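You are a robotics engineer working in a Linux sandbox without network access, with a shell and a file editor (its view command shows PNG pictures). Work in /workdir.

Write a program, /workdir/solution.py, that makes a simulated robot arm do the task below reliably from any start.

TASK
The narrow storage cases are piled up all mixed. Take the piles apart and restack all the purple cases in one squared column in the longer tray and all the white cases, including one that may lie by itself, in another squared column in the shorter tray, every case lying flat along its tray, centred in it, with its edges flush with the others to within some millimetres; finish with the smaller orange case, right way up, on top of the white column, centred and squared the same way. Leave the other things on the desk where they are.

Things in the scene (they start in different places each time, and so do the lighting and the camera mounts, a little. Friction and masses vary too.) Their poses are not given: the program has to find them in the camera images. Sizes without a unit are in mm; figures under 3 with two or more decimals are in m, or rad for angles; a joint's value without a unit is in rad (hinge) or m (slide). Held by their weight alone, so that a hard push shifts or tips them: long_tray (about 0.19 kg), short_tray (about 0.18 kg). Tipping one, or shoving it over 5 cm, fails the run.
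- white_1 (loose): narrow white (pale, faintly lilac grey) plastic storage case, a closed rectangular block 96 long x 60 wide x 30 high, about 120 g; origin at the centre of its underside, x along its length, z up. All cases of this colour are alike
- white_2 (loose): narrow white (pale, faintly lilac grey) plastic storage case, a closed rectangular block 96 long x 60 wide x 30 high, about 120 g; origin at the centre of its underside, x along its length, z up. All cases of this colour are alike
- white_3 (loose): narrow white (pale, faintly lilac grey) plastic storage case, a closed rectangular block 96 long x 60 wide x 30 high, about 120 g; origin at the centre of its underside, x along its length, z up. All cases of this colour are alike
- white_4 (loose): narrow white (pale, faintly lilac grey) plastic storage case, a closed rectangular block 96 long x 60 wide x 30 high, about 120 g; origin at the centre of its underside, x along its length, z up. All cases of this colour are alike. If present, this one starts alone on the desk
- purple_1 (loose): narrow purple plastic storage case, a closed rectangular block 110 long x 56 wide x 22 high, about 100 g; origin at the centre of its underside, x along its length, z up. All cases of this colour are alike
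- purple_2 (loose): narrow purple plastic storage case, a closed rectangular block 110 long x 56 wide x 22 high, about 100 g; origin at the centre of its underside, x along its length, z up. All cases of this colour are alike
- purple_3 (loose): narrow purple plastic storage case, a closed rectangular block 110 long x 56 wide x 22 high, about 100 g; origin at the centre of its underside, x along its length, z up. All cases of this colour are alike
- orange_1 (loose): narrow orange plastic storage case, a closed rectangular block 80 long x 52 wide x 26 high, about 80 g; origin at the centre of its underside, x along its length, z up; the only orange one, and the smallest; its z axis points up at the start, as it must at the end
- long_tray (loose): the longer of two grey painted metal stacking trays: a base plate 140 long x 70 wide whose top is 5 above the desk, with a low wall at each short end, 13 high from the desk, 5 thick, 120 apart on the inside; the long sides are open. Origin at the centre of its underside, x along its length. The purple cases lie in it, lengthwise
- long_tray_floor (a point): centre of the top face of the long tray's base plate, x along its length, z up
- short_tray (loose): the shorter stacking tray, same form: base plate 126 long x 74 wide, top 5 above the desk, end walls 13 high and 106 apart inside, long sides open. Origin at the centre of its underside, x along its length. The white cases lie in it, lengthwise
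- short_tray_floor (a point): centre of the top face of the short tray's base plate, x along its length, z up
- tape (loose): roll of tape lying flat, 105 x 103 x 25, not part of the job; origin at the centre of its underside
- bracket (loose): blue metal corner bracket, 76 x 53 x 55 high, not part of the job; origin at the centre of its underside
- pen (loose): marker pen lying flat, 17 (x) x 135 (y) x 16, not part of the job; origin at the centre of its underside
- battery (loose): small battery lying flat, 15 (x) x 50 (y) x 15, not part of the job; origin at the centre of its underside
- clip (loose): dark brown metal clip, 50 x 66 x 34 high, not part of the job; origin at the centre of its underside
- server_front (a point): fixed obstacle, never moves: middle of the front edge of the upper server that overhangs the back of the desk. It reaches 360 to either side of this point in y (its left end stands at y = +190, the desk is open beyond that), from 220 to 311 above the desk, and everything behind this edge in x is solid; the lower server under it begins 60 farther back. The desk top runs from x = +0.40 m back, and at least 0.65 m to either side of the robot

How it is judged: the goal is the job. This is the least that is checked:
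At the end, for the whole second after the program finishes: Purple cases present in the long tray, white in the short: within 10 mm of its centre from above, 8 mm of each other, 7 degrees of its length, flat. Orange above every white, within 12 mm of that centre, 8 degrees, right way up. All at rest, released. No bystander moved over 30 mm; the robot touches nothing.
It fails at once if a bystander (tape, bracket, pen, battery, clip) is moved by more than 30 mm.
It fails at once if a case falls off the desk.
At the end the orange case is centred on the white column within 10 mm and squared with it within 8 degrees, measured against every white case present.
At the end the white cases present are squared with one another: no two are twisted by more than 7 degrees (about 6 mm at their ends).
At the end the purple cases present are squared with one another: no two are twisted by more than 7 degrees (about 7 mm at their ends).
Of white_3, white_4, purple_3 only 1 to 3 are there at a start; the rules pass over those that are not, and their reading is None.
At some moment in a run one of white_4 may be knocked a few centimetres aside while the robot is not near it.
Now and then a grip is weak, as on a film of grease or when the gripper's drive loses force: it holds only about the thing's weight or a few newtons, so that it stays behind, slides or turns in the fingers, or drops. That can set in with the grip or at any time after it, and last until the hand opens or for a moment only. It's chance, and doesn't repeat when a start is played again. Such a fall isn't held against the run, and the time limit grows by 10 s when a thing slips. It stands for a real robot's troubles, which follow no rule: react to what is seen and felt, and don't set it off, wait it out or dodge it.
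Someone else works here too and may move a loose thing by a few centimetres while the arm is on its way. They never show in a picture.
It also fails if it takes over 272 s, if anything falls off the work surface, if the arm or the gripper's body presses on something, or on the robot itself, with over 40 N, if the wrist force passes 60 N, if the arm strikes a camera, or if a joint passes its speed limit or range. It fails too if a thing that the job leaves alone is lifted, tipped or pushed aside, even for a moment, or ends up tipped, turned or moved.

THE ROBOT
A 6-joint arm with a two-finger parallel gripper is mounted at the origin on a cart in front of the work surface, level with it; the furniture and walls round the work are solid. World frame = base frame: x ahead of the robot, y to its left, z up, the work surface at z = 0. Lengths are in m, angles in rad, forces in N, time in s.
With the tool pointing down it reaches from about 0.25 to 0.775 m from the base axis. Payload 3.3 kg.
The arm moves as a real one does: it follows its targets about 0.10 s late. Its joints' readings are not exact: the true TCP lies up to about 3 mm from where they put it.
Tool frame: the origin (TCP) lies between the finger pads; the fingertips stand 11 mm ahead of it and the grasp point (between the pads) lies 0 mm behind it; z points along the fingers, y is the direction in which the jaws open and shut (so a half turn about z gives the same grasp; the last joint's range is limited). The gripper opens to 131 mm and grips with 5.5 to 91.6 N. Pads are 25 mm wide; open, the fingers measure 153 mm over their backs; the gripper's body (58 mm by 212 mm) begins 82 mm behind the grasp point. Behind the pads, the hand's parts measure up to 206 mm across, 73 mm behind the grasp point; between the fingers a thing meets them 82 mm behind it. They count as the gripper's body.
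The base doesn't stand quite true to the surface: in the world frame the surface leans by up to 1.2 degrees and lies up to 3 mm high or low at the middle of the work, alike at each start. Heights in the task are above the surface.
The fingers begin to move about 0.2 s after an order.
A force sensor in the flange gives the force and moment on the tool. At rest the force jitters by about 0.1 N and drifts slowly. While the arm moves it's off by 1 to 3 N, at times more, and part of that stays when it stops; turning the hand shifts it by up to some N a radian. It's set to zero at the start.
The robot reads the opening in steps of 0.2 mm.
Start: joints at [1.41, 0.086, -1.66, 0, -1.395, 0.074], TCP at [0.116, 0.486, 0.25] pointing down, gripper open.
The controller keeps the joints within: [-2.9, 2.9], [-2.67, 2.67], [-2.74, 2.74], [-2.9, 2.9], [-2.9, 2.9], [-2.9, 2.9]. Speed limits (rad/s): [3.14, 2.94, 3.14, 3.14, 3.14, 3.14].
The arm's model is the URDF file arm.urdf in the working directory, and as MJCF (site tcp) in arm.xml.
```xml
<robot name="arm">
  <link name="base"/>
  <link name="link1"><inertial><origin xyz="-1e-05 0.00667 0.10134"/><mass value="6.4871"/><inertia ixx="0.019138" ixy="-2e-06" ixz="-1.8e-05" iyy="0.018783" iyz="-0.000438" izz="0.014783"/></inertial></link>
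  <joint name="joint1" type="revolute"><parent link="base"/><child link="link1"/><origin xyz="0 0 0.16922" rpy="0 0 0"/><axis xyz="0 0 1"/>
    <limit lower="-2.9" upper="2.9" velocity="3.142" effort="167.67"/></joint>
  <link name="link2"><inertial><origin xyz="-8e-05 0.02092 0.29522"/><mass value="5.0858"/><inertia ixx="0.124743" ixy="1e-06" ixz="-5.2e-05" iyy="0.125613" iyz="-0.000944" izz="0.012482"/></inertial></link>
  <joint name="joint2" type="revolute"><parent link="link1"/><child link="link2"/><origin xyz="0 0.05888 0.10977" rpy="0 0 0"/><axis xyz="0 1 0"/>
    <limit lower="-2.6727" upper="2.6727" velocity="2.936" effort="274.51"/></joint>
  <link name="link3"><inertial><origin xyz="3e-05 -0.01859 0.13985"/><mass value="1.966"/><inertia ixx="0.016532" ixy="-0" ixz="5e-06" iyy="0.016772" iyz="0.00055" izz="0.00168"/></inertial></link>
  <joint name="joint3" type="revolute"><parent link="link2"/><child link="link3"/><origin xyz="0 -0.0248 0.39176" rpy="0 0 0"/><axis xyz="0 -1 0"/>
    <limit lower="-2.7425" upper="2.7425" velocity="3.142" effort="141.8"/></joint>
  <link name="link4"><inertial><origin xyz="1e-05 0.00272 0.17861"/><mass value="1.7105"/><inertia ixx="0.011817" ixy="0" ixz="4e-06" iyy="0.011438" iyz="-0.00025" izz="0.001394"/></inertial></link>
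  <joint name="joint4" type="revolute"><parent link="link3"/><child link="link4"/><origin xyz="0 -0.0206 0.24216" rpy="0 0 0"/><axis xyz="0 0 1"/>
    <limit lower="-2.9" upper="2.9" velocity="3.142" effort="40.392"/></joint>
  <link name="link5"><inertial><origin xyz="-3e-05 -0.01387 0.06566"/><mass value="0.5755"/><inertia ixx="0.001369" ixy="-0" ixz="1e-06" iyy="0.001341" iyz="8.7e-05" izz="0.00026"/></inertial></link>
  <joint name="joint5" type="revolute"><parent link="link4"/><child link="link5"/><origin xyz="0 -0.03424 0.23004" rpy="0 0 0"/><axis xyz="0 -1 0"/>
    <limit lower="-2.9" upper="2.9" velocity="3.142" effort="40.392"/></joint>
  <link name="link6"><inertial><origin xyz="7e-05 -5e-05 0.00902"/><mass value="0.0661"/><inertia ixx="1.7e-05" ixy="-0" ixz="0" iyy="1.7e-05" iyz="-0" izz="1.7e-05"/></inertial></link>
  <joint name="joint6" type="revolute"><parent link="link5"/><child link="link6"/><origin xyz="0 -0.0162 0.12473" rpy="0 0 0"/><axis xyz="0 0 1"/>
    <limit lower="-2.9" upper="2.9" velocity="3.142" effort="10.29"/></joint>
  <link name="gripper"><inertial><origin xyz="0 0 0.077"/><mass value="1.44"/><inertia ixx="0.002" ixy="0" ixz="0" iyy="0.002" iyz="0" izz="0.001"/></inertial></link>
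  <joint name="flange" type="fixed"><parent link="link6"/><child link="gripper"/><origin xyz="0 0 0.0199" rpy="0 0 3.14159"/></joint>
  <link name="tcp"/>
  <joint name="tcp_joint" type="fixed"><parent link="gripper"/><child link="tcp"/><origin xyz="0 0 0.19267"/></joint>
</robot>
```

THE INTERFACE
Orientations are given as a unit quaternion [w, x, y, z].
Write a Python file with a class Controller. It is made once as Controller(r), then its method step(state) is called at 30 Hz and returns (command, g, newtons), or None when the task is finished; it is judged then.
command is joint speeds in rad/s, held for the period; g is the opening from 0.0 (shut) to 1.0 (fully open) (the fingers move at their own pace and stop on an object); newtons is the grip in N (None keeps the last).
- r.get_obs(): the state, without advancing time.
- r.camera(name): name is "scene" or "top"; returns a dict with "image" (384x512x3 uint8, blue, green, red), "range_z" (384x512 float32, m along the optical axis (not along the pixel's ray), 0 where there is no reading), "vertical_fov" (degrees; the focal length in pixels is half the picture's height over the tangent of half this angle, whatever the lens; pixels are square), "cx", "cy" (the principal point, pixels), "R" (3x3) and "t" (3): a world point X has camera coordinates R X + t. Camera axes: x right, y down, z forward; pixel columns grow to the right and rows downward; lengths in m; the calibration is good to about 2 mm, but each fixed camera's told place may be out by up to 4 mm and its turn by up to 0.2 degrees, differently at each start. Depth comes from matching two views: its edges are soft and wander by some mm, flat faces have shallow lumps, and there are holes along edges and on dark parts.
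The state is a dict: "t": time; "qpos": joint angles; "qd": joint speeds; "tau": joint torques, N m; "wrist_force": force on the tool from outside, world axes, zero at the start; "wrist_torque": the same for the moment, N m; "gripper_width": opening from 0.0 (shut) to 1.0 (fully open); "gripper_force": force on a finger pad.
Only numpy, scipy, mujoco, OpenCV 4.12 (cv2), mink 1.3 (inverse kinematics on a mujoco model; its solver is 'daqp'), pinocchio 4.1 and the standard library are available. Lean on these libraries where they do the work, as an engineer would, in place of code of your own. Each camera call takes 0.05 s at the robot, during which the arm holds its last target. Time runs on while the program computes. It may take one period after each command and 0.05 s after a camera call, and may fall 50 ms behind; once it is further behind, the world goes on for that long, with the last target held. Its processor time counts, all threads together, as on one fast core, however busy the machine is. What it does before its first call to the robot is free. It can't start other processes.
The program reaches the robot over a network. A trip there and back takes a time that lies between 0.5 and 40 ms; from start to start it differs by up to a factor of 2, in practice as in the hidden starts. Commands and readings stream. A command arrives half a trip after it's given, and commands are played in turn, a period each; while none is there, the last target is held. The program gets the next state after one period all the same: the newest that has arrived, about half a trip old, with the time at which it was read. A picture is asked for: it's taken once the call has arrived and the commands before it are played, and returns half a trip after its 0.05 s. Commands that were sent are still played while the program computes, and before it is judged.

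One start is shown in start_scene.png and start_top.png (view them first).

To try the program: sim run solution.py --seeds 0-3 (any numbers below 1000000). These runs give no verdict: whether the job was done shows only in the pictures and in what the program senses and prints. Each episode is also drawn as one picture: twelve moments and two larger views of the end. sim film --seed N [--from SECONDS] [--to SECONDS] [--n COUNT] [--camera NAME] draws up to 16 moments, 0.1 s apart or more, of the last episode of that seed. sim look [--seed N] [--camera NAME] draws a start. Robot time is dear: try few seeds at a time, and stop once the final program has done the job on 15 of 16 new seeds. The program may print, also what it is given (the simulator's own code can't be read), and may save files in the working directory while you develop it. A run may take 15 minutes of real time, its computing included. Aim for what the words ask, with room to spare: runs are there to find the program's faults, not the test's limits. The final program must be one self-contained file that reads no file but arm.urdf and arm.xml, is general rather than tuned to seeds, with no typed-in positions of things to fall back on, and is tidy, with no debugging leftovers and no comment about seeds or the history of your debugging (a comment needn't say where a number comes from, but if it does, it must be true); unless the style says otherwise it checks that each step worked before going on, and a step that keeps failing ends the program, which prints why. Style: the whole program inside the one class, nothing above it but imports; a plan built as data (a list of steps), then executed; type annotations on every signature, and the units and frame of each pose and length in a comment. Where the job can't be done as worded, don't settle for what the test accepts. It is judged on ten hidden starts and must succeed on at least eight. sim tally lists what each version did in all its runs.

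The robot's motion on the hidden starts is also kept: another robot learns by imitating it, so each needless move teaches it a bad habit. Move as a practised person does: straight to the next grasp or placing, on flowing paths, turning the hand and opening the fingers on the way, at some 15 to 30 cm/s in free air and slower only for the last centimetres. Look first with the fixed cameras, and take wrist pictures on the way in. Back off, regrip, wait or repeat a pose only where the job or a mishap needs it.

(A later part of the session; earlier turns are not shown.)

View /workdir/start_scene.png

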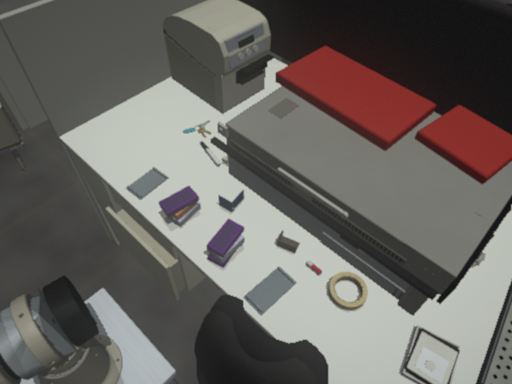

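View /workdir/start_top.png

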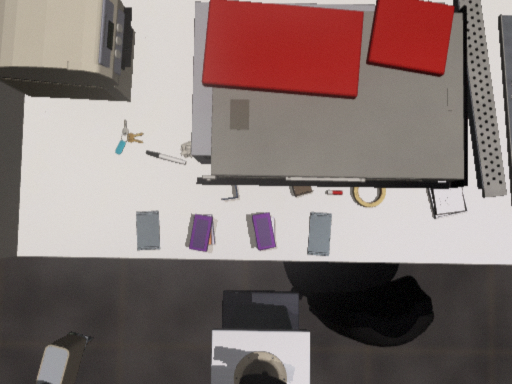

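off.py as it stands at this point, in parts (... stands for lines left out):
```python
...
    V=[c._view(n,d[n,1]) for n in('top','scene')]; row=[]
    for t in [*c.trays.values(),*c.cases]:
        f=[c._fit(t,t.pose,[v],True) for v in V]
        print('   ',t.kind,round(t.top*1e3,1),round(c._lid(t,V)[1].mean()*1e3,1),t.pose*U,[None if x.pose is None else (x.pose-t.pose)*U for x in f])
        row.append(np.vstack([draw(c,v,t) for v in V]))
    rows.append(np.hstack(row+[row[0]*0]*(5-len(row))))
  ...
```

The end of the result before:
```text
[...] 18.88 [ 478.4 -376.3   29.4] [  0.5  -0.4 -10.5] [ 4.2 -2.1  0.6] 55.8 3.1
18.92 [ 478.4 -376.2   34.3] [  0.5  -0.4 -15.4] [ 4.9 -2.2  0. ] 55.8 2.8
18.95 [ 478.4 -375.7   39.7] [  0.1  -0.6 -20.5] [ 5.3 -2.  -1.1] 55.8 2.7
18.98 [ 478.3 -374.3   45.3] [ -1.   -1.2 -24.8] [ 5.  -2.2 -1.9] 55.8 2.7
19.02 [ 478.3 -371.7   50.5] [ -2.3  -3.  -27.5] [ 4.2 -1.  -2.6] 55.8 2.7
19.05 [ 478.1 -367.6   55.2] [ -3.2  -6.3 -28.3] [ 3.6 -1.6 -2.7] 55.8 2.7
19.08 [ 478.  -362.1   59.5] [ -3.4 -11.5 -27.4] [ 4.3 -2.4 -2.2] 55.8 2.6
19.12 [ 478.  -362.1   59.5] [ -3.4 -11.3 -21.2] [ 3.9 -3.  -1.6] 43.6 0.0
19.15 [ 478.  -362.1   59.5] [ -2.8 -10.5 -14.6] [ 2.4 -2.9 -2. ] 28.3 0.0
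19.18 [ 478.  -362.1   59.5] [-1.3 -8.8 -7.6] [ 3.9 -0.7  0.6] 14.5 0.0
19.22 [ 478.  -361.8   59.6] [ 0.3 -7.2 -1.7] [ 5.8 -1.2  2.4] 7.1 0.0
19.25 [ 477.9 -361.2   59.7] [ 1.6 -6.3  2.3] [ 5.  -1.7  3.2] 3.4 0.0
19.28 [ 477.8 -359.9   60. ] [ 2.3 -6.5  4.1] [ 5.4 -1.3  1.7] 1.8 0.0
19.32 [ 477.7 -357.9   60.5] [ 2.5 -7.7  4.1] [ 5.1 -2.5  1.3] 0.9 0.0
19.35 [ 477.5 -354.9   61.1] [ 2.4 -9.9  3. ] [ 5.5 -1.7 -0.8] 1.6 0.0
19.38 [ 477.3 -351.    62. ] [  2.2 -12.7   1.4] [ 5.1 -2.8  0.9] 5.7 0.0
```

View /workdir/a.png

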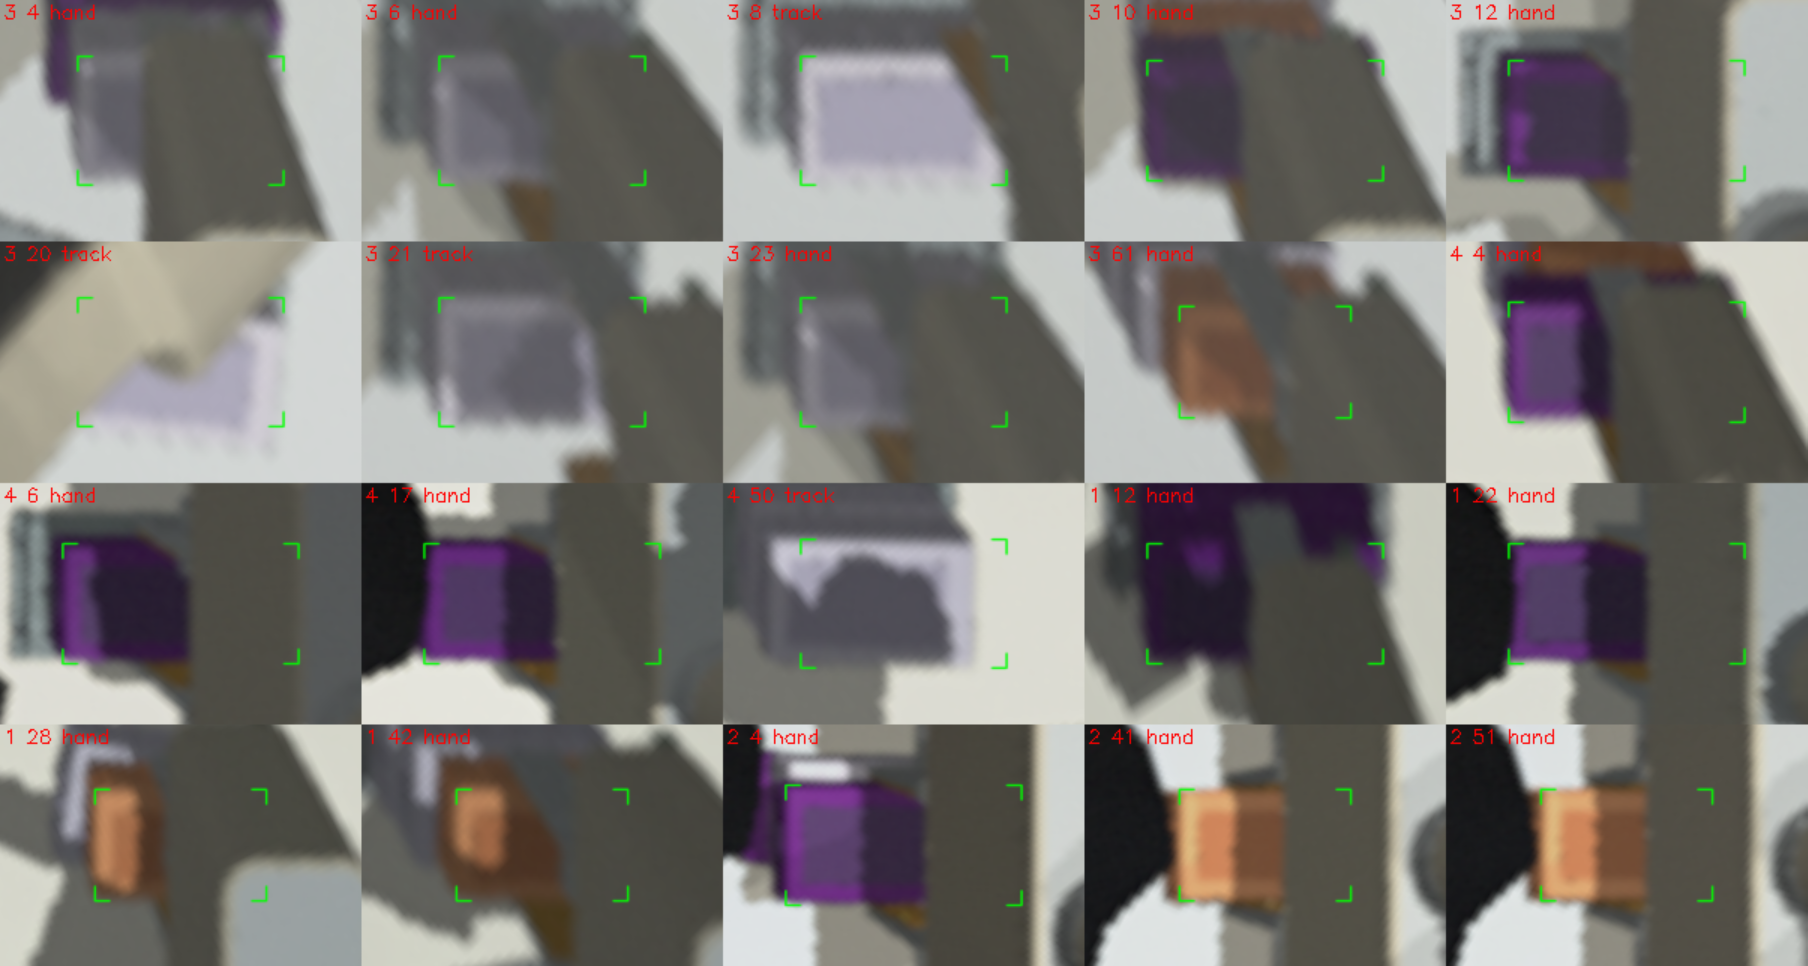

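```bash
cd /workdir; cat > bench.py <<'E'
from rv import *
from collections import Counter
import os
from multiprocessing import Pool
def truth(i):
    if os.path.exists(f'runs/{i}/gt.pkl'): return pickle.load(open(f'runs/{i}/gt.pkl','rb'))
    m,c,V=load(i); VV={}; cl=[]
    for e in m['ev']:
        if e[0]!='track' or e[5] is None or e[1]<2: continue
        v=VV.setdefault(e[1],V(e[1])) if e[1] not in VV else VV[e[1]]; t=c.Thing(e[5],e[6],e[7])
        vis=(c._patch(v,v.height,t.pose,t.top,np.array([18,11]),.003)<t.top+.015).mean()
        if vis<.93: continue
        f=c._fit(t,t.pose,[v],True)
        if f.pose is None: continue
        for k in cl:
            if k[0]==t.kind and abs(k[1]-t.top)<.006 and np.linalg.norm(k[2][-1][:2]-f.pose[:2])<.004: k[2].append(f.pose); k[3].append(e[1]); k[1]=t.top; break
        else: cl.append([t.kind,t.top,[f.pose],[e[1]]])
    out=[]
    for e in m['ev']:
        if e[5] is None or e[1]<2: continue
        ks=[k for k in cl if k[0]==e[5] and abs(k[1]-e[7])<.006 and np.linalg.norm(np.median(k[2],0)[:2]-e[6][:2])<.017 and len(k[2])>1]
        if len(ks)!=1: continue
        k=ks[0]
        if e[0]=='hand' and e[1]>k[3][0]: continue
        out.append((e[0],e[1],k[0],np.median(k[2],0),k[1]))
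    pickle.dump(out,open(f'runs/{i}/gt.pkl','wb')); return out
def one(i):
    m,c,V=load(i); rng=np.random.default_rng(i); res=[]; last=None; ims=[]
    for typ,j,kind,p,top in truth(i):
        if last!=j: v=V(j); last=j
        tray=kind in c.trays
        vis=(c._patch(v,v.height,p,top,np.array([16,9]),.003)<top+.015).mean()
        if typ=='hand':
            q=p+np.r_[rng.normal(0,.002,2),0]; f=c._locate(c.Thing(kind,q,top),[v],.014,0.)
            res.append(('hand',kind,None if f.pose is None else np.r_[c._axes(p[2])@(f.pose-p)[:2]*1e3,np.sqrt(np.diag(np.linalg.inv(f.info))[:2])*1e3],i,j)); continue
        for mode in('same','moved','new'):
            if mode=='new' and tray or mode!='same' and vis<.25: continue
            a=rng.uniform(0,7); d={'same':np.r_[rng.normal(0,.0007,2),rng.normal(0,.008)],'moved':np.r_[rng.uniform(.012,.048)*np.array([np.cos(a),np.sin(a)]),rng.normal(0,.1)],'new':np.r_[rng.uniform(-.009,.009,2),rng.uniform(-.4,.4)]}[mode]
            t=c.Thing(None if mode=='new' else kind,p+d,top,np.diag([3e6,3e6,3e3])*(mode!='new')); c.cases=[] if tray else [t]; c.lost_track=False
            c._track(t,[v]); e=(t.pose-p)*U; err=np.linalg.norm(e[:2])
            o='ok' if err<3 and abs(e[2])<3.5 and t.kind==kind and not c.lost_track else 'lost' if c.lost_track else 'unseen' if np.allclose(t.pose,p+d) else 'WRONG'
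            res.append((mode,('tray' if tray else 'case')+('<.6' if vis<.6 else '>.6'),o,i,j))
            if o=='WRONG' or o=='lost' and mode=='same': ims.append(lab(draw(c,v,t),f'{i} {j} {mode} {o} {e}'))
    return res,ims
if __name__=='__main__':
    with Pool(4) as P: Rs=P.map(one,[int(a) for a in sys.argv[1:]])
    R_=sum([r[0] for r in Rs],[]); ims=sum([r[1] for r in Rs],[])
    for k in sorted({r[:2] for r in R_ if r[0]!='hand'}): print(k,dict(Counter(r[2] for r in R_ if r[:2]==k)))
    for k in('white','purple','orange'):
        H=[r for r in R_ if r[:2]==('hand',k)]; E=np.array([r[2] for r in H if r[2] is not None])
        if len(E): print(k,len(E),'of',len(H),'mean',E.mean(0),'std',E.std(0)[:2],'big',[(r[3],r[4],r[2]) for r in H if r[2] is not None and abs(r[2][:2]).max()>2])
    if ims: cv2.imwrite('a.png',grid(ims[:42],7))
E
time python bench.py 0 1 2 3 4; python - <<'E'
from bench import *
import collections
A=collections.defaultdict(list)
for i in range(5):
    m,c,V=load(i)
    for typ,j,kind,p,top in truth(i):
        if kind in c.trays: continue
        v=V(j); I=c._patch(v,v.image,p,top,np.array([60,35]),.001).astype(float); h=c._patch(v,v.height,p,top,np.array([60,35]),.001)
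        if (h>top+.015).mean()>0: continue
        L,W=(np.array(c.SIZE[kind][:2])*500).astype(int)
        pan=I[30:41,40:80].mean((0,1)); rim=I[25:46,60+L-9:60+L-5].mean((0,1))
        A[kind,v.name].append(np.r_[pan,100*np.log((rim+8)/(pan+8))])
for k in sorted(A): print(k,len(A[k]),np.percentile(A[k],[5,50,95],axis=0))
E
```

View /workdir/a.png

```text
('moved', 'case<.6') {'ok': 26, 'unseen': 12, 'WRONG': 4, 'lost': 8}
('moved', 'case>.6') {'ok': 535, 'WRONG': 16, 'lost': 41, 'unseen': 7}
('moved', 'tray<.6') {'ok': 4, 'unseen': 6, 'WRONG': 18}
('moved', 'tray>.6') {'ok': 50, 'unseen': 5}
('new', 'case<.6') {'unseen': 26, 'ok': 24}
('new', 'case>.6') {'ok': 552, 'unseen': 45, 'WRONG': 2}
('same', 'case<.6') {'ok': 139}
('same', 'case>.6') {'ok': 598, 'WRONG': 1}
('same', 'tray<.6') {'ok': 280, 'WRONG': 45}
('same', 'tray>.6') {'ok': 55}
white 15 of 15 mean [0.5 0.3 0.7 0.6] std [1.7 0.8] big [(0, 6, array([4.6, 3.2, 0.7, 0.5])), (0, 59, array([ 4.7, -0.5,  0.7,  0.5]))]
purple 13 of 13 mean [-0.2  0.2  0.8  0.6] std [0.6 1. ] big [(2, 6, array([-2.1,  0.6,  0.7,  0.5])), (4, 7, array([0.1, 3.3, 0.8, 1.2]))]
orange 4 of 5 mean [0.3 0.2 0.8 0.6] std [0.5 0.3] big []
('orange', 'scene') 25 [[ 44.2  65.7 101.1  18.4  19.7   5.8]
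 [ 71.  105.8 162.9  23.3  21.7  15.5]
 [ 90.1 124.3 187.4  55.3  58.4  55.7]]
('orange', 'top') 43 [[ 53.3  93.1 169.   15.6  14.7   0. ]
 [ 87.4 139.6 208.   25.9  22.8   7.1]
 [110.6 151.3 218.8  32.2  27.9  17. ]]
('purple', 'scene') 90 [[ 48.7  29.1  39.2  17.1 -29.   16.6]
 [100.4  58.6  82.3  19.  -18.   17.7]
 [109.2  74.3  92.   80.2  32.8  79. ]]
('purple', 'top') 74 [[ 36.9  18.8  29.8  18.4 -32.4  18.7]
 [ 90.5  49.1  74.3  24.1 -28.6  25.3]
 [121.4  71.5 105.2  89.3  20.5  86. ]]
('white', 'scene') 75 [[ 92.   82.4  84.1   9.3  14.5  13.2]
 [181.4 165.6 168.   11.4  17.1  17.2]
 [197.1 180.5 186.3  73.3  77.4  76.2]]
('white', 'top') 68 [[126.5 115.1 122.9  -0.6  -0.3  -0.7]
 [210.  189.  198.1  -0.1   9.2   5.3]
 [213.6 207.1 213.1  45.9  52.   48.2]]

real	0m14.732s
user	0m34.808s
sys	0m1.578s
```

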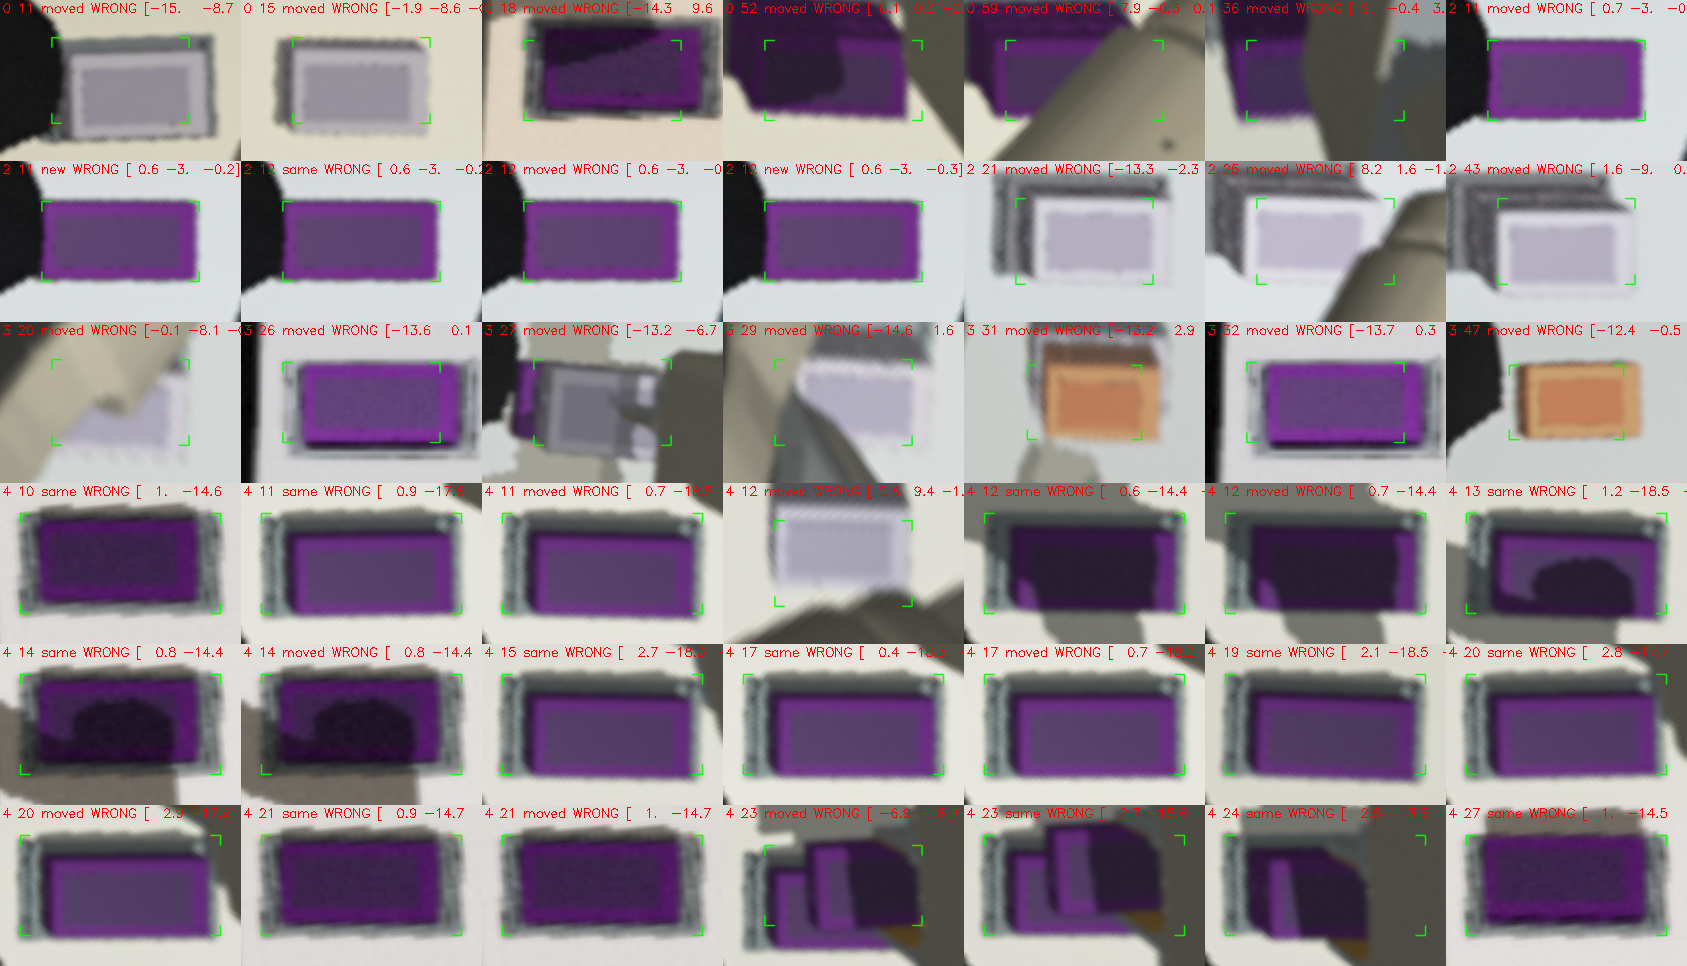

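```bash
cd /workdir; cat > solution.py <<'E'
import itertools
from collections.abc import Callable, Generator
from dataclasses import dataclass, field, replace
from typing import Any

import cv2
import mink
import mujoco
import numpy as np
from scipy import ndimage, optimize
from scipy.spatial.transform import Rotation


class Controller:
    """Sorts mixed piles of cases into two trays and tops the white column with the orange case.

    Lengths are in m, angles in rad, forces in N and times in s, unless a comment says otherwise.
    Desk frame: x, y as the scene camera measures them, z the height above the desk.
    Arm frame: x, y of the robot's base frame as its joints measure them, z the height above the desk.
    A thing's pose is [x, y, yaw] in the desk frame.
    A hand pose is the TCP's [x, y, z, yaw, pitch] in the arm frame. The jaws open across the direction
    yaw; pitch turns the hand about that axis, away from pointing straight down.
    """

    Command = tuple[np.ndarray, float, float]
    Motion = Generator[Command, None, Any]

    DT = 1 / 30
    # Length, width and height in the thing's own frame; a tray's height is that of its floor.
    SIZE = {"white": (0.096, 0.060, 0.030), "purple": (0.110, 0.056, 0.022), "orange": (0.080, 0.052, 0.026),
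            "long": (0.140, 0.070, 0.005), "short": (0.126, 0.074, 0.005)}
    TRAY_OF = {"purple": "long", "white": "short", "orange": "short"}
    WALL_HEIGHT = 0.013  # of a tray's ends, above the desk
    # A case's lid has an inner panel; its distance from the lid's back end, front end and sides.
    PANEL_INSET = (0.008, 0.014, 0.010)
    # Weights on blue, green and red whose sum rises from a panel to its rim, or from a tray to the desk.
    CONTRAST = {"white": (0.0, 1.0, 0.0), "purple": (0.5, -1.0, 0.5), "orange": (0.2, 0.8, 0.0),
                "long": (0.0, 0.3, 0.7), "short": (0.0, 0.3, 0.7)}
    WORK_X, WORK_Y = (0.39, 0.65), (-0.56, 0.62)  # searched part of the desk, desk frame
    SERVER_UNDERSIDE = 0.22  # above the desk

    FULL_OPENING = 0.131
    FINGERTIP = 0.011  # ahead of the TCP
    BODY_HALF = (0.029, 0.106)  # gripper body, along the direction yaw and along the jaws
    BODY_SPAN = (0.073, 0.17)  # gripper body, from and to this far behind the TCP
    WRIST_SETBACK = 0.337  # wrist centre behind the TCP
    SHOULDER_HEIGHT, ARM_REACH = 0.279, 0.84  # above the base; farthest wrist centre from the shoulder
    GRIP_FORCE = 16.0
    TOUCH_FORCE, LANDING_FORCE, BUMP_FORCE = 1.9, 6.0, 14.0  # sudden changes of the wrist force

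    SPEED, CREEP, ACCELERATION = 0.28, 0.009, 0.8  # m/s, m/s, m/s^2
    TURN_RADIUS = 0.2  # a turn of the hand counts as a path of this many m per rad
    SEAT_ERROR = (0.005, np.radians(3.5))  # a case farther than this from its tray's pose is placed again
    MAX_FAILURES = 5  # in a row
    MAX_PLANS = 50

    @dataclass(eq=False)
    class Thing:
        """A tray or the top case of a stack. Kind None: an uncovered case not yet seen, or a bare spot."""
        kind: str | None
        pose: np.ndarray  # [x, y, yaw] of the centre, desk frame
        top: float  # the lid or the tray's floor above the desk; if tilted, as it would be without the tilt
        tilt: np.ndarray = field(default_factory=lambda: np.zeros(2))  # level rotation vector, desk frame
        info: np.ndarray = field(default_factory=lambda: np.zeros((3, 3)))  # inverse covariance of pose
        readings: dict[str, list[float]] = field(default_factory=dict)  # of top, by their source
        on_good_column: bool = False  # was put on a column that was square at the time
        upside_down: bool = False

    @dataclass
    class View:
        """One picture and its geometry in the desk frame."""
        name: str
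        image: np.ndarray
        depth: np.ndarray  # along the optical axis
        height: np.ndarray  # above the desk, per pixel; 1 where unknown
        project: np.ndarray  # 3x4, desk frame to pixels
        eye: np.ndarray  # camera position

    @dataclass
    class Fit:
        """How a thing's edges match the pictures."""
        pose: np.ndarray | None = None  # [x, y, yaw], desk frame; None if they do not match
        info: np.ndarray | None = None  # inverse covariance of pose
        support: float = 0.0  # number of pieces of edge that match
        share: float = 0.0  # of the visible pieces that match, in the worse direction
        panel_share: float = 0.0  # of the visible pieces of the lid's panel that match
        hidden: bool = False  # too little is visible to tell

    @dataclass
    class Grasp:
        """How the hand sits on a case, in the case's own frame."""
        case: "Controller.Thing"
        turn: float  # hand yaw minus case yaw
        pitch: float  # of the hand when the case lies flat
        slide: float  # TCP from the case's centre, along the hand's direction yaw
        rise: float  # TCP above the case's underside
        span: float  # size of the case between the jaws
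        opening: float  # of the jaws, on the way in and out

    @dataclass
    class Step:
        """One entry of a plan."""
        action: Callable[["Controller.Step"], "Controller.Motion"]
        grasp: "Controller.Grasp | None" = None
        site: "Controller.Thing | None" = None  # a tray or a bare spot

    class Failure(Exception):
        """A step did not work; the message says why."""

    def __init__(self, r: Any) -> None:
        cv2.setNumThreads(1)
        self.r = r
        model = mujoco.MjModel.from_xml_path("arm.xml")
        self.commanded = mink.Configuration(model)
        self.measured = mink.Configuration(model)
        self.tcp_task = mink.FrameTask("tcp", "site", position_cost=1.0, orientation_cost=0.3)
        self.limits = [mink.ConfigurationLimit(model),
                       mink.VelocityLimit(model, {f"joint{i}": 2.0 for i in range(1, 7)})]
        self.pixels = np.dstack([*np.meshgrid(np.arange(512), np.arange(384)), np.ones((384, 512))]).astype(np.float32)
        self.unit_box = np.array(list(itertools.product(*(np.linspace(-0.5, 0.5, n) for n in (9, 5, 2)))))

        self.state: dict[str, Any] = {}
        self.hand = np.zeros(5)  # commanded hand pose
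        self.opening = self.FULL_OPENING  # commanded
        self.desk = np.zeros(3)  # base-frame height of the desk: desk @ [x, y, 1]
        self.to_base: dict[str, np.ndarray] = {}  # per camera, 4x4, desk frame to the base frame it reports in
        # Kalman filter. Arm-frame xy minus desk-frame xy is offset[:4].reshape(2, 2) @ [1, y];
        # offset[4] is the slide of the current grasp.
        self.offset = np.zeros(5)
        self.offset_cov = np.diag([0.002, 0.004, 0.004, 0.006, 0.0]) ** 2
        self.server_x = np.inf  # front edge of the overhang, desk frame
        self.clutter = np.zeros((0, 3))  # points on everything but the cases and trays, desk frame
        self.trays: dict[str, Controller.Thing] = {}
        self.cases: list[Controller.Thing] = []
        self.lone_cases: list[np.ndarray] = []  # desk-frame xy of the cases that started by themselves
        self.total_height = 0.0  # of all the cases together
        self.held: Controller.Grasp | None = None
        self.lost_track = False
        self.program = self._run()

    def step(self, state: dict[str, Any]) -> Command | None:
        self.state = state
        return next(self.program, None)

    # ------------------------------------------------------------------ planning

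    def _run(self) -> Motion:
        """Plan for what can be seen, carry the plan out, and plan again for what that uncovers."""
        self.commanded.update(self.state["qpos"])
        try:
            self._first_look()
        except self.Failure as failure:
            print(f"Stopped: {failure}")
            return
        self.hand = self._measured_hand()
        failures, checked = 0, False
        for _ in range(self.MAX_PLANS):
            try:
                plan = self._plan()
                if not plan and checked:
                    self._report()
                    return
                checked = not plan
                for step in plan or [self.Step(self._withdraw)]:
                    yield from step.action(step)
                    if step.action == self._release:
                        failures = 0
            except self.Failure as failure:
                failures += 1
                print(f"{self.state['t']:.1f} s: {failure}")
                if failures >= self.MAX_FAILURES:
                    print(f"Stopped after {failures} failures in a row: {failure}")
                    return
        print("Stopped: the cases do not stay where they are put")

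    def _plan(self) -> list[Step]:
        """The steps that move the next case; none when the job is done."""
        placing = (self._carry, self._touch_down, self._release)
        if self.lost_track:
            return [self.Step(self._stand_back_and_survey)]
        if self.held:
            site = self._tray_for(self.held) or self._bare_spot(self.held)
            return [self.Step(action, self.held, site) for action in placing]
        waiting = [case for case in self.cases if not self._seated(case)]
        if not waiting:
            return []
        for case in sorted((case for case in waiting if case.kind), key=self._priority):
            grasp = self._choose_grasp(case)
            if grasp is None:
                continue
            site = self._tray_for(grasp)
            in_the_way = self._askew(case) or self._tray_under(case) or self._bottom(case) > 0.012
            if site or in_the_way or not self._crosswise(grasp):
                site = site or self._bare_spot(grasp)
                return [self.Step(action, grasp, site) for action in (self._reach, self._grip, *placing)]
        self.lost_track = True
        raise self.Failure("no remaining case can be seen, gripped and placed")

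    def _priority(self, case: Thing) -> tuple[int, float]:
        """Order of work: mend mishaps, take the piles apart, fetch the lone case, finish with the orange one."""
        if case.tilt.any():
            rank = 0
        elif self._tray_under(case) or case.upside_down:
            rank = 1
        elif case.kind == "orange":
            rank = 3 if self._bottom(case) > 0.012 else 5
        else:
            rank = 4 if any(np.linalg.norm(case.pose[:2] - xy) < 0.08 for xy in self.lone_cases) else 2
        return rank, float(np.linalg.norm(case.pose[:2] - self.hand[:2]))

    def _bottom(self, case: Thing) -> float:
        """Height of a flat case's underside above the desk."""
        return case.top - self.SIZE[case.kind][2]

    def _askew(self, case: Thing) -> bool:
        """Whether a case has to be turned about a level axis before it can be stacked."""
        return bool(case.tilt.any() or case.upside_down)

    def _crosswise(self, grasp: Grasp) -> bool:
        return grasp.span == self.SIZE[grasp.case.kind][1]

    def _tray_under(self, case: Thing) -> Thing | None:
        for tray in self.trays.values():
            if (np.abs(self._axes(tray.pose[2]) @ (case.pose[:2] - tray.pose[:2])) < (0.065, 0.042)).all():
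                return tray
        return None

    def _only(self, kind: str, height: float) -> bool:
        """Whether a stack of this height can be made of cases of one kind, or of none."""
        each = self.SIZE[kind][2]
        return height > -0.004 and abs(height - each * round(height / each)) < 0.0035

    def _half_turn(self, angle: float) -> float:
        """An angle brought within a quarter turn of zero by half turns."""
        return (angle + np.pi / 2) % np.pi - np.pi / 2

    def _difference(self, pose: np.ndarray, other: np.ndarray) -> np.ndarray:
        """pose minus other, counting a half turn as none."""
        return np.r_[pose[:2] - other[:2], self._half_turn(pose[2] - other[2])]

    def _in_column(self, case: Thing, tray: Thing) -> bool:
        """Whether a stack has the right kind of case on top, squared with the tray, at the right height."""
        kind = "purple" if tray.kind == "long" else "white"
        if case.kind is None:
            return case.on_good_column and self._only(kind, case.top - tray.top)
        error = self._difference(case.pose, tray.pose)
        return (self.TRAY_OF[case.kind] == tray.kind and not self._askew(case)
                and self._only(kind, self._bottom(case) - tray.top)
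                and np.linalg.norm(error[:2]) < self.SEAT_ERROR[0] and abs(error[2]) < self.SEAT_ERROR[1])

    def _seated(self, case: Thing) -> bool:
        tray = self._tray_under(case)
        return bool(case.kind and tray and self._in_column(case, tray)
                    and not (case.kind == "orange" and self._whites_left()))

    def _whites_left(self) -> bool:
        """Whether a white case is in the hand, or may lie anywhere but in its column."""
        if self.held and self.held.case.kind == "white":
            return True
        for case in self.cases:
            tray = self._tray_under(case)
            if tray and self._in_column(case, tray):
                continue
            hidden = (self._bottom(case) if case.kind else case.top) - (tray.top if tray else 0.0)
            covers_white = hidden > 0.012 and not self._only("purple", hidden) and tray is not self.trays["short"]
            if case.kind == "white" or covers_white:
                return True
        return False

    def _support(self, site: Thing, case: Thing) -> Thing:
        """What the case would rest on at a site."""
        stacks = [other for other in self.cases if other is not case and self._tray_under(other) is site]
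        if stacks:
            return min(stacks, key=lambda other: self._in_column(other, site))
        if case in self.cases and self._tray_under(case) is site and self._bottom(case) > 0.02:
            return self.Thing(None, site.pose, self._bottom(case), on_good_column=case.on_good_column)
        return site

    def _target(self, site: Thing, grasp: Grasp) -> Thing:
        """The case as it should lie at a site: between flush with its support and centred in the tray."""
        case = grasp.case
        support = self._support(site, case)
        pose = site.pose + (0.5 * self._difference(support.pose, site.pose) if support.kind else 0.0)
        halfway = (case.pose[2] + grasp.turn) / 2
        pose[2] = halfway + self._half_turn(pose[2] + grasp.turn - halfway) - grasp.turn
        _, width, height = self.SIZE[case.kind]
        if case.upside_down:  # a quarter turn stands it on its side
            return self.Thing(case.kind, pose, (width + height) / 2, self._rolling_axis(pose[2]) * np.pi / 2)
        return self.Thing(case.kind, pose, support.top + height)

    def _rolling_axis(self, yaw: float) -> np.ndarray:
        """A case's long axis, pointing away from the robot, so that quarter turns about it add up."""
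        return self._axes(self._half_turn(yaw))[0]

    def _tray_for(self, grasp: Grasp) -> Thing | None:
        """The case's tray, if the case and the column are ready for each other and there is room for the hand."""
        case = grasp.case
        tray = self.trays[self.TRAY_OF[case.kind]]
        support = self._support(tray, case)
        if self._askew(case) or not self._crosswise(grasp) or (case.kind == "orange" and self._whites_left()):
            return None
        if support is not tray and (support.kind == "orange" or not self._in_column(support, tray)):
            return None
        return tray if self._room(grasp, self._target(tray, grasp), (case, support, tray), True) > 0.002 else None

    def _bare_spot(self, grasp: Grasp) -> Thing:
        """A place on the desk to park a case: well clear of everything and little out of the way."""
        case = grasp.case
        tray = self.trays[self.TRAY_OF[case.kind]]
        vacated = (case,) if case.tilt.any() or self._bottom(case) < 0.012 else ()
        points = self._obstacles(vacated)
        row = np.mean([other.pose[0] for other in self.trays.values()])
        spots = np.array(list(itertools.product([max(row, self.WORK_X[0] + 0.075)],
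                                                np.arange(self.WORK_Y[0] + 0.05, self.WORK_Y[1] - 0.05, 0.005))))
        beside = np.abs(points[:, 0] - spots[0, 0]) < 0.07
        apart = np.abs(spots[:, 1:] - points[beside, 1]).min(axis=1, initial=1.0)
        detour = np.linalg.norm(spots - case.pose[:2], axis=1) + np.linalg.norm(spots - tray.pose[:2], axis=1)
        for index in np.argsort(detour + 20 * np.maximum(0.12 - apart, 0.0)):
            spot = self.Thing(None, np.r_[spots[index], tray.pose[2]], 0.0)
            if self._room(grasp, self._target(spot, grasp), vacated, True) > 0.008:
                return spot
        self.lost_track = True
        raise self.Failure(f"there is no room to park the {case.kind} case")

    def _choose_grasp(self, case: Thing) -> Grasp | None:
        """Straight down across the middle of the case if there is room; else tilted, off centre or lengthwise."""
        length, width, _ = self.SIZE[case.kind]
        options = []
        for turn, span in ((0.0, width), (np.pi / 2, length)):
            yaw = self._half_turn(case.pose[2] + turn)
            along, across = self._axes(yaw)
            if abs(case.tilt @ along) > 0.35 or (case.upside_down and span == width):
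                continue  # these faces are not upright enough to grip
            roll = -case.tilt @ across  # pitch gained between picking the case up and putting it down
            if case.upside_down:
                roll = self._rolling_axis(case.pose[2]) @ across * np.pi / 2
            for lean, slide, play, rise in itertools.product((0.0, -0.3, 0.3, -0.55, 0.55), (0.0, -0.015, 0.015),
                                                             (0.032, 0.016), (0.018, 0.022)):
                first, last = lean - roll / 2, lean + roll / 2
                steepest = max(abs(first), abs(last))
                if steepest > 0.9 or (steepest > 0.2 and rise < 0.02):
                    continue
                cost = turn + abs(lean) + 40 * abs(slide) - 10 * play + 50 * rise + 6 * abs(case.tilt @ along)
                options.append((cost, self.Grasp(case, yaw - case.pose[2], first - case.tilt @ across, slide, rise,
                                                 span, min(span + play, self.FULL_OPENING))))
        for _, grasp in sorted(options, key=lambda option: option[0]):
            if self._room(grasp, case, (case,), False) > 0.003:
                return grasp
        return None

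    def _rotation(self, thing: Thing) -> np.ndarray:
        """3x3, the thing's own frame to the desk frame."""
        return (Rotation.from_rotvec([*thing.tilt, 0.0]) * Rotation.from_rotvec([0.0, 0.0, thing.pose[2]])).as_matrix()

    def _outline(self, thing: Thing) -> np.ndarray:
        """Points on a thing, desk frame; an unseen case counts as a generous block."""
        size = np.array(self.SIZE[thing.kind] if thing.kind else (0.12, 0.09, 0.02))
        points = (self.unit_box * size) @ self._rotation(thing).T + np.r_[thing.pose[:2], thing.top - size[2] / 2]
        if thing.kind in self.trays:
            points[np.abs(self.unit_box[:, 0]) == 0.5, 2] = self.WALL_HEIGHT
        return points

    def _obstacles(self, leave_out: tuple[Thing, ...]) -> np.ndarray:
        """Points on the clutter, the stacks and the trays, desk frame."""
        things = [thing for thing in (*self.cases, *self.trays.values()) if thing not in leave_out]
        return np.vstack([self.clutter, *map(self._outline, things)])

    def _room(self, grasp: Grasp, at: Thing, leave_out: tuple[Thing, ...], laden: bool) -> float:
        """Least sideways gap round the hand (and its load, if laden) with the grasped case lying as `at`."""
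        *centre, z, yaw, pitch = self._hand_pose(grasp, at) - np.r_[self._offset_at(at.pose[1]), 0.0, 0.0, 0.0]
        back = np.r_[self._axes(yaw)[0] * np.sin(pitch), np.cos(pitch)]  # from the TCP towards the wrist
        wrist = np.r_[centre, z] + self.WRIST_SETBACK * back
        if np.linalg.norm(wrist - [0.0, 0.0, self.SHOULDER_HEIGHT]) > self.ARM_REACH:
            return -1.0
        jaw = grasp.opening / 2
        # Cross-sections of the hand: distance behind the TCP, half size along the direction yaw, and across it.
        sections = [(-self.FINGERTIP, 0.013, jaw + 0.013), (0.012, 0.013, jaw + 0.015), (0.035, 0.015, jaw + 0.025),
                    *((distance, *self.BODY_HALF) for distance in np.linspace(*self.BODY_SPAN, 4))]
        parts = [(centre + distance * back[:2], yaw, (half * back[2], across),
                  z + distance * back[2] - half * abs(np.sin(pitch))) for distance, half, across in sections]
        if laden:
            parts.append((at.pose[:2], at.pose[2], np.array(self.SIZE[at.kind][:2]) / 2, self._outline(at)[:, 2].min()))
        points = self._obstacles(leave_out)
        gaps = [self._x_limit(z, yaw, pitch) - centre[0]]
        for middle, angle, half, lowest in parts:
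            local = (points[points[:, 2] > lowest - 0.003, :2] - middle) @ self._axes(angle).T
            gaps.append((np.abs(local) - half).max(axis=1).min(initial=1.0))
        return min(gaps)

    def _x_limit(self, z: float | np.ndarray, yaw: float | np.ndarray, pitch: float | np.ndarray) -> float | np.ndarray:
        """Largest x of the TCP at which the wrist and the gripper's body keep clear of the overhang."""
        lean = np.sin(pitch) * np.cos(yaw)
        body = self.BODY_HALF[0] * np.abs(np.cos(yaw)) + self.BODY_HALF[1] * np.abs(np.sin(yaw))
        below = np.maximum(self.SERVER_UNDERSIDE - 0.01 - self.BODY_SPAN[1] - z, 0.0)
        wrist = 0.045 + np.maximum(self.BODY_SPAN[1] * lean, self.WRIST_SETBACK * lean)
        return self.server_x - 0.008 - np.maximum(wrist, body + self.BODY_SPAN[1] * lean - below)

    def _stacked_height(self) -> float:
        """The height of all the cases accounted for, together."""
        total = self.SIZE[self.held.case.kind][2] if self.held else 0.0
        for case in self.cases:
            tray = self._tray_under(case)
            total += self.SIZE[case.kind][2] if case.tilt.any() else case.top - (tray.top if tray else 0.0)
        return total

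    def _report(self) -> None:
        if self.total_height - self._stacked_height() > 0.015:
            print("Not finished: a case has gone missing")
        for case in self.cases:
            error = self._difference(case.pose, self._tray_under(case).pose)
            print(f"Column with {case.kind} on top: {case.top * 1e3:.0f} mm high, "
                  f"{np.linalg.norm(error[:2]) * 1e3:.1f} mm and {np.degrees(abs(error[2])):.1f} degrees off its tray")

    # ------------------------------------------------------------------ steps

    def _reach(self, step: Step) -> Motion:
        """Bring the open jaws round the case, checking on the way in that it still lies there."""
        grasp, case = step.grasp, step.grasp.case
        self.opening = grasp.opening

        def aim() -> np.ndarray:
            self._look(("scene",))
            if self.lost_track:
                raise self.Failure("a case is not where it was")
            if self._room(grasp, case, (case,), False) < 0.0:
                raise self.Failure(f"there is no room round the {case.kind} case any more")
            if step.site.kind and self._tray_for(grasp) is None:
                raise self.Failure(f"the {step.site.kind} tray is not ready any more")
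            return self._hand_pose(grasp, case)

        yield from self._travel(self._hand_pose(grasp, case), aim)

    def _grip(self, step: Step) -> Motion:
        """Close on the case, check its width, and see where it sits in the hand."""
        grasp, case = step.grasp, step.grasp.case
        self.opening = 0.0
        yield from self._wait(0.1)
        self._look(("top",), skip=case)
        yield from self._wait(1.2, lambda: self.state["gripper_force"] > 0.3 and self._gap() < grasp.span + 0.004)
        yield from self._wait(self.DT)
        if abs(self._gap() - grasp.span) > 0.004:
            gap, self.opening, self.lost_track = self._gap(), grasp.opening, True
            yield from self._wait(0.6)
            raise self.Failure(f"the jaws closed to {gap * 1e3:.0f} mm on the {case.kind} case")
        self.offset[4] = grasp.slide
        self._forget_slide()
        if not self._askew(case):
            hand = self._measured_hand()
            grasp.rise = hand[2] - self._bottom(case)
            self._learn_offset(case.pose[:2], hand, self._axes(hand[3])[0], 0.0007 ** 2)
            self._see_in_hand(grasp, case.top, self._look(("scene",), skip=case))
            self.offset_cov[4, 4] += 0.0005 ** 2
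        self.cases.remove(case)
        if self._bottom(case) > 0.018 and not case.tilt.any():
            self.cases.append(self.Thing(None, (self._tray_under(case) or case).pose.copy(), self._bottom(case),
                                         readings={"case above": [self._bottom(case)]},
                                         on_good_column=case.on_good_column))
        self.held = grasp

    def _carry(self, step: Step) -> Motion:
        """Take the case to just above its place, checking on the way in that the place has not changed."""
        grasp, site = step.grasp, step.site

        def goal() -> np.ndarray:
            return self._raised(self._hand_pose(grasp, self._target(site, grasp)), 0.001)

        def aim() -> np.ndarray:
            self._look(("scene",))
            blocked = (self._tray_for(grasp) is None if site.kind
                       else self._room(grasp, self._target(site, grasp), (), True) < 0.0)
            if self.lost_track or blocked:
                raise self.Failure(f"the place for the {grasp.case.kind} case has changed")
            return goal()

        yield from self._travel(goal(), aim)

    def _touch_down(self, step: Step) -> Motion:
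        """Lower the case until it is borne. In a tray, shift it if the picture shows it off its place."""
        grasp, site = step.grasp, step.site
        target, support = self._target(site, grasp), self._support(site, grasp.case)
        level = self._hand_pose(grasp, target)[2]
        pose = target.pose
        for tries_left in (2, 1, 0):
            yield from self._feel_down(level)
            if site.kind is None:
                break
            early = self._measured_hand()[2] - level
            on_wall = support is site and abs(early - (self.WALL_HEIGHT - site.top)) < 0.003
            pose = self._see_in_hand(grasp, target.top + early * on_wall, self._look(("scene",), skip=support))
            shift = np.r_[target.pose[:2] - pose[:2], 0.0, 0.0, 0.0]
            if np.linalg.norm(shift) < 0.003 or not tries_left:
                break
            corners = [self.hand, *(self._raised(self.hand + part * shift, up)
                                    for part, up in ((0, 0.006), (1, 0.006), (1, 0.002)))]
            yield from self._follow(self._timed(self._rounded(corners)))
        self.cases = [case for case in self.cases if case is not support]
        self.lost_track |= self._askew(grasp.case)
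        grasp.case = replace(target, pose=pose, on_good_column=site.kind is not None)

    def _release(self, step: Step) -> Motion:
        """Open the jaws, looking the desk over meanwhile."""
        self.opening, self.held = step.grasp.opening, None
        self.cases.append(step.grasp.case)
        yield from self._wait(self.DT)
        self._look(("top",), skip=step.grasp.case)
        if not (yield from self._wait(1.5, lambda: self._gap() > step.grasp.span + 0.004)):
            raise self.Failure("the jaws did not open")

    def _withdraw(self, step: Step) -> Motion:
        """Lift the hand off the finished column and check the result."""
        lift = max(self._floor(self.hand[:2], self._obstacles(())) + 0.07 - self.hand[2], 0.0)
        yield from self._follow(self._timed(np.array([self.hand, self._raised(self.hand, lift)])))
        self._look(("scene", "top"))

    def _stand_back_and_survey(self, step: Step) -> Motion:
        """Take the hand off the desk, out of the top camera's way, and find everything afresh."""
        spot = np.array([0.30, np.clip(self.hand[1], 0.08, 0.5), 0.19, 0.0, 0.0])  # hand pose, left of the chair
        if np.linalg.norm(spot - self.hand) > 0.01:
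            yield from self._follow(self._timed(self._rounded(self._route(spot))))
        yield from self._wait(0.15)
        self._survey([self._view(name, self.r.camera(name)) for name in ("top", "scene")])

    def _check_grip(self) -> Motion:
        """Stop and fail if the jaws have closed on nothing. A case that stayed behind is found again at once."""
        if not self.held or self._gap() > self.held.span - 0.008:
            return
        grasp, case, self.held = self.held, self.held.case, None
        self.opening = grasp.opening
        yield from self._wait(0.3)
        yield from self._wait(1.0, lambda: self._gap() > grasp.span)
        fit = self.Fit()
        if np.linalg.norm(self.hand[:2] - case.pose[:2]) < 0.08 and not self._askew(case):
            fit = self._locate(case, [self._view("scene", self.r.camera("scene"))], 0.03, 0.3)
        if fit.support < 12:
            self.lost_track = True
            raise self.Failure(f"the {case.kind} case fell out of the hand")
        self.cases = [other for other in self.cases if np.linalg.norm(other.pose[:2] - case.pose[:2]) > 0.045]
        self.cases.append(replace(case, pose=fit.pose, info=fit.info))
        raise self.Failure(f"the {case.kind} case slipped and stayed behind")

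    # ------------------------------------------------------------------ hand and eye

    def _offset_at(self, y: float) -> np.ndarray:
        """Arm-frame xy minus desk-frame xy."""
        return self.offset[:4].reshape(2, 2) @ [1.0, y]

    def _hand_pose(self, grasp: Grasp, at: Thing) -> np.ndarray:
        """The hand pose for this grasp with the case lying as `at`."""
        yaw = at.pose[2] + grasp.turn
        along, across = self._axes(yaw)
        half_height, roll = self.SIZE[at.kind][2] / 2, at.tilt @ across
        forward, up = self._axes(roll) @ [grasp.slide, grasp.rise - half_height]
        xy = at.pose[:2] + self._offset_at(at.pose[1]) + forward * along
        return np.r_[xy, at.top - half_height + up, yaw, grasp.pitch + roll]

    def _pose_in_hand(self, grasp: Grasp, hand: np.ndarray) -> np.ndarray:
        """The pose of the flat, gripped case for a hand pose."""
        xy = hand[:2] - self._offset_at(hand[1]) - self.offset[4] * self._axes(hand[3])[0]
        return np.r_[xy, hand[3] - grasp.turn]

    def _learn_offset(self, xy: np.ndarray, hand: np.ndarray, direction: np.ndarray, variance: float) -> bool:
        """Kalman update from a gripped case seen at xy, along one direction; returns whether it was plausible."""
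        row = direction @ np.c_[np.kron(np.eye(2), [1.0, xy[1]]), self._axes(hand[3])[0]]
        surprise = direction @ (hand[:2] - xy) - row @ self.offset
        variance += row @ self.offset_cov @ row
        if surprise ** 2 > 11 * variance:
            return False
        gain = self.offset_cov @ row / variance
        self.offset += gain * surprise
        self.offset_cov -= np.outer(gain, row @ self.offset_cov)
        return True

    def _forget_slide(self) -> None:
        self.offset_cov[4] = self.offset_cov[:, 4] = 0.0
        self.offset_cov[4, 4] = 0.02 ** 2

    def _see_in_hand(self, grasp: Grasp, top: float, views: list[View]) -> np.ndarray:
        """The pose of the gripped case, at rest with its lid at a height.

        The jaws centre the case, so seeing it there also shows the cameras' offset from the arm.
        """
        hand = self._measured_hand()
        fit = self._locate(self.Thing(grasp.case.kind, self._pose_in_hand(grasp, hand), top), views, 0.014, 0.0)
        if fit.pose is not None:
            spread = np.linalg.inv(fit.info)[:2, :2] + 0.001 ** 2 * np.eye(2)
            along, across = self._axes(hand[3])
            centred = self._learn_offset(fit.pose[:2], hand, across, across @ spread @ across)
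            if centred and not self._learn_offset(fit.pose[:2], hand, along, along @ spread @ along) and self.held:
                self._forget_slide()  # it has slid in the fingers
                self._learn_offset(fit.pose[:2], hand, along, along @ spread @ along)
        grasp.slide = self.offset[4]
        return self._pose_in_hand(grasp, hand)

    # ------------------------------------------------------------------ motion

    def _axes(self, yaw: float) -> np.ndarray:
        """Rows: the unit vectors along and across the direction yaw."""
        return np.array([[np.cos(yaw), np.sin(yaw)], [-np.sin(yaw), np.cos(yaw)]])

    def _raised(self, hand: np.ndarray, by: float) -> np.ndarray:
        return hand + [0.0, 0.0, by, 0.0, 0.0]

    def _gap(self) -> float:
        """Measured opening of the jaws."""
        return self.state["gripper_width"] * self.FULL_OPENING

    def _measured_hand(self) -> np.ndarray:
        self.measured.update(self.state["qpos"])
        tcp = self.measured.get_transform_frame_to_world("tcp", "site")
        yaw, pitch, _ = (self._desk_lean().inv() * Rotation.from_matrix(tcp.rotation().as_matrix())).as_euler("ZYX")
        x, y, z = tcp.translation()
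        return np.array([x, y, z - self.desk @ [x, y, 1.0], yaw, pitch])

    def _desk_lean(self) -> Rotation:
        return Rotation.from_rotvec([self.desk[1], -self.desk[0], 0.0])

    def _command(self, hand: np.ndarray) -> Command:
        """Joint speeds that take the arm's target to this hand pose in one period."""
        rotation = self._desk_lean() * Rotation.from_euler("ZYX", [hand[3], hand[4], np.pi])
        position = np.r_[hand[:2], hand[2] + self.desk @ [*hand[:2], 1.0]]
        self.tcp_task.set_target(mink.SE3.from_rotation_and_translation(
            mink.SO3.from_matrix(rotation.as_matrix()), position))
        speeds = mink.solve_ik(self.commanded, [self.tcp_task], self.DT, "daqp", 1e-6, limits=self.limits)
        self.commanded.integrate_inplace(speeds, self.DT)
        self.hand = hand.copy()
        return speeds, self.opening / self.FULL_OPENING, self.GRIP_FORCE

    def _wait(self, seconds: float, until: Callable[[], bool] = lambda: False) -> Motion:
        """Hold still for a time, or until a condition holds; returns whether it did."""
        for _ in range(round(seconds / self.DT)):
            if until():
                return True
            yield self._command(self.hand)
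        return until()

    def _floor(self, xy: np.ndarray, points: np.ndarray) -> float:
        """The height that the fingers and their load must clear at a place, given the obstacles' points."""
        distance = np.linalg.norm(points[:, :2] - xy, axis=1)
        heights = np.where(distance < 0.07, points[:, 2], points[:, 2] - self.BODY_SPAN[0])
        return heights[distance < 0.125].max(initial=self.WALL_HEIGHT)

    def _route(self, goal: np.ndarray) -> list[np.ndarray]:
        """Corner poses of a path straight up, over the stacks and straight down."""
        start, points = self.hand, self._obstacles(())
        under = self.held.rise if self.held else self.FINGERTIP  # lowest point below the TCP
        if max(abs(start[4]), abs(goal[4])) > 0.2 or (self.held and self._askew(self.held.case)):
            under = 0.06
        corners = [start.copy(), goal.copy()]
        clear = [self._floor(corner[:2], points) + under for corner in corners]
        corners[0][2] = max(start[2], clear[0] + (0.04 if start[2] < clear[0] + 0.01 else 0.015))
        corners[1][2] = goal[2] if goal[0] < self.WORK_X[0] else max(clear[1], goal[2]) + 0.04
        if min(start[0], goal[0]) < self.WORK_X[0] and min(start[1], goal[1]) < 0.0:
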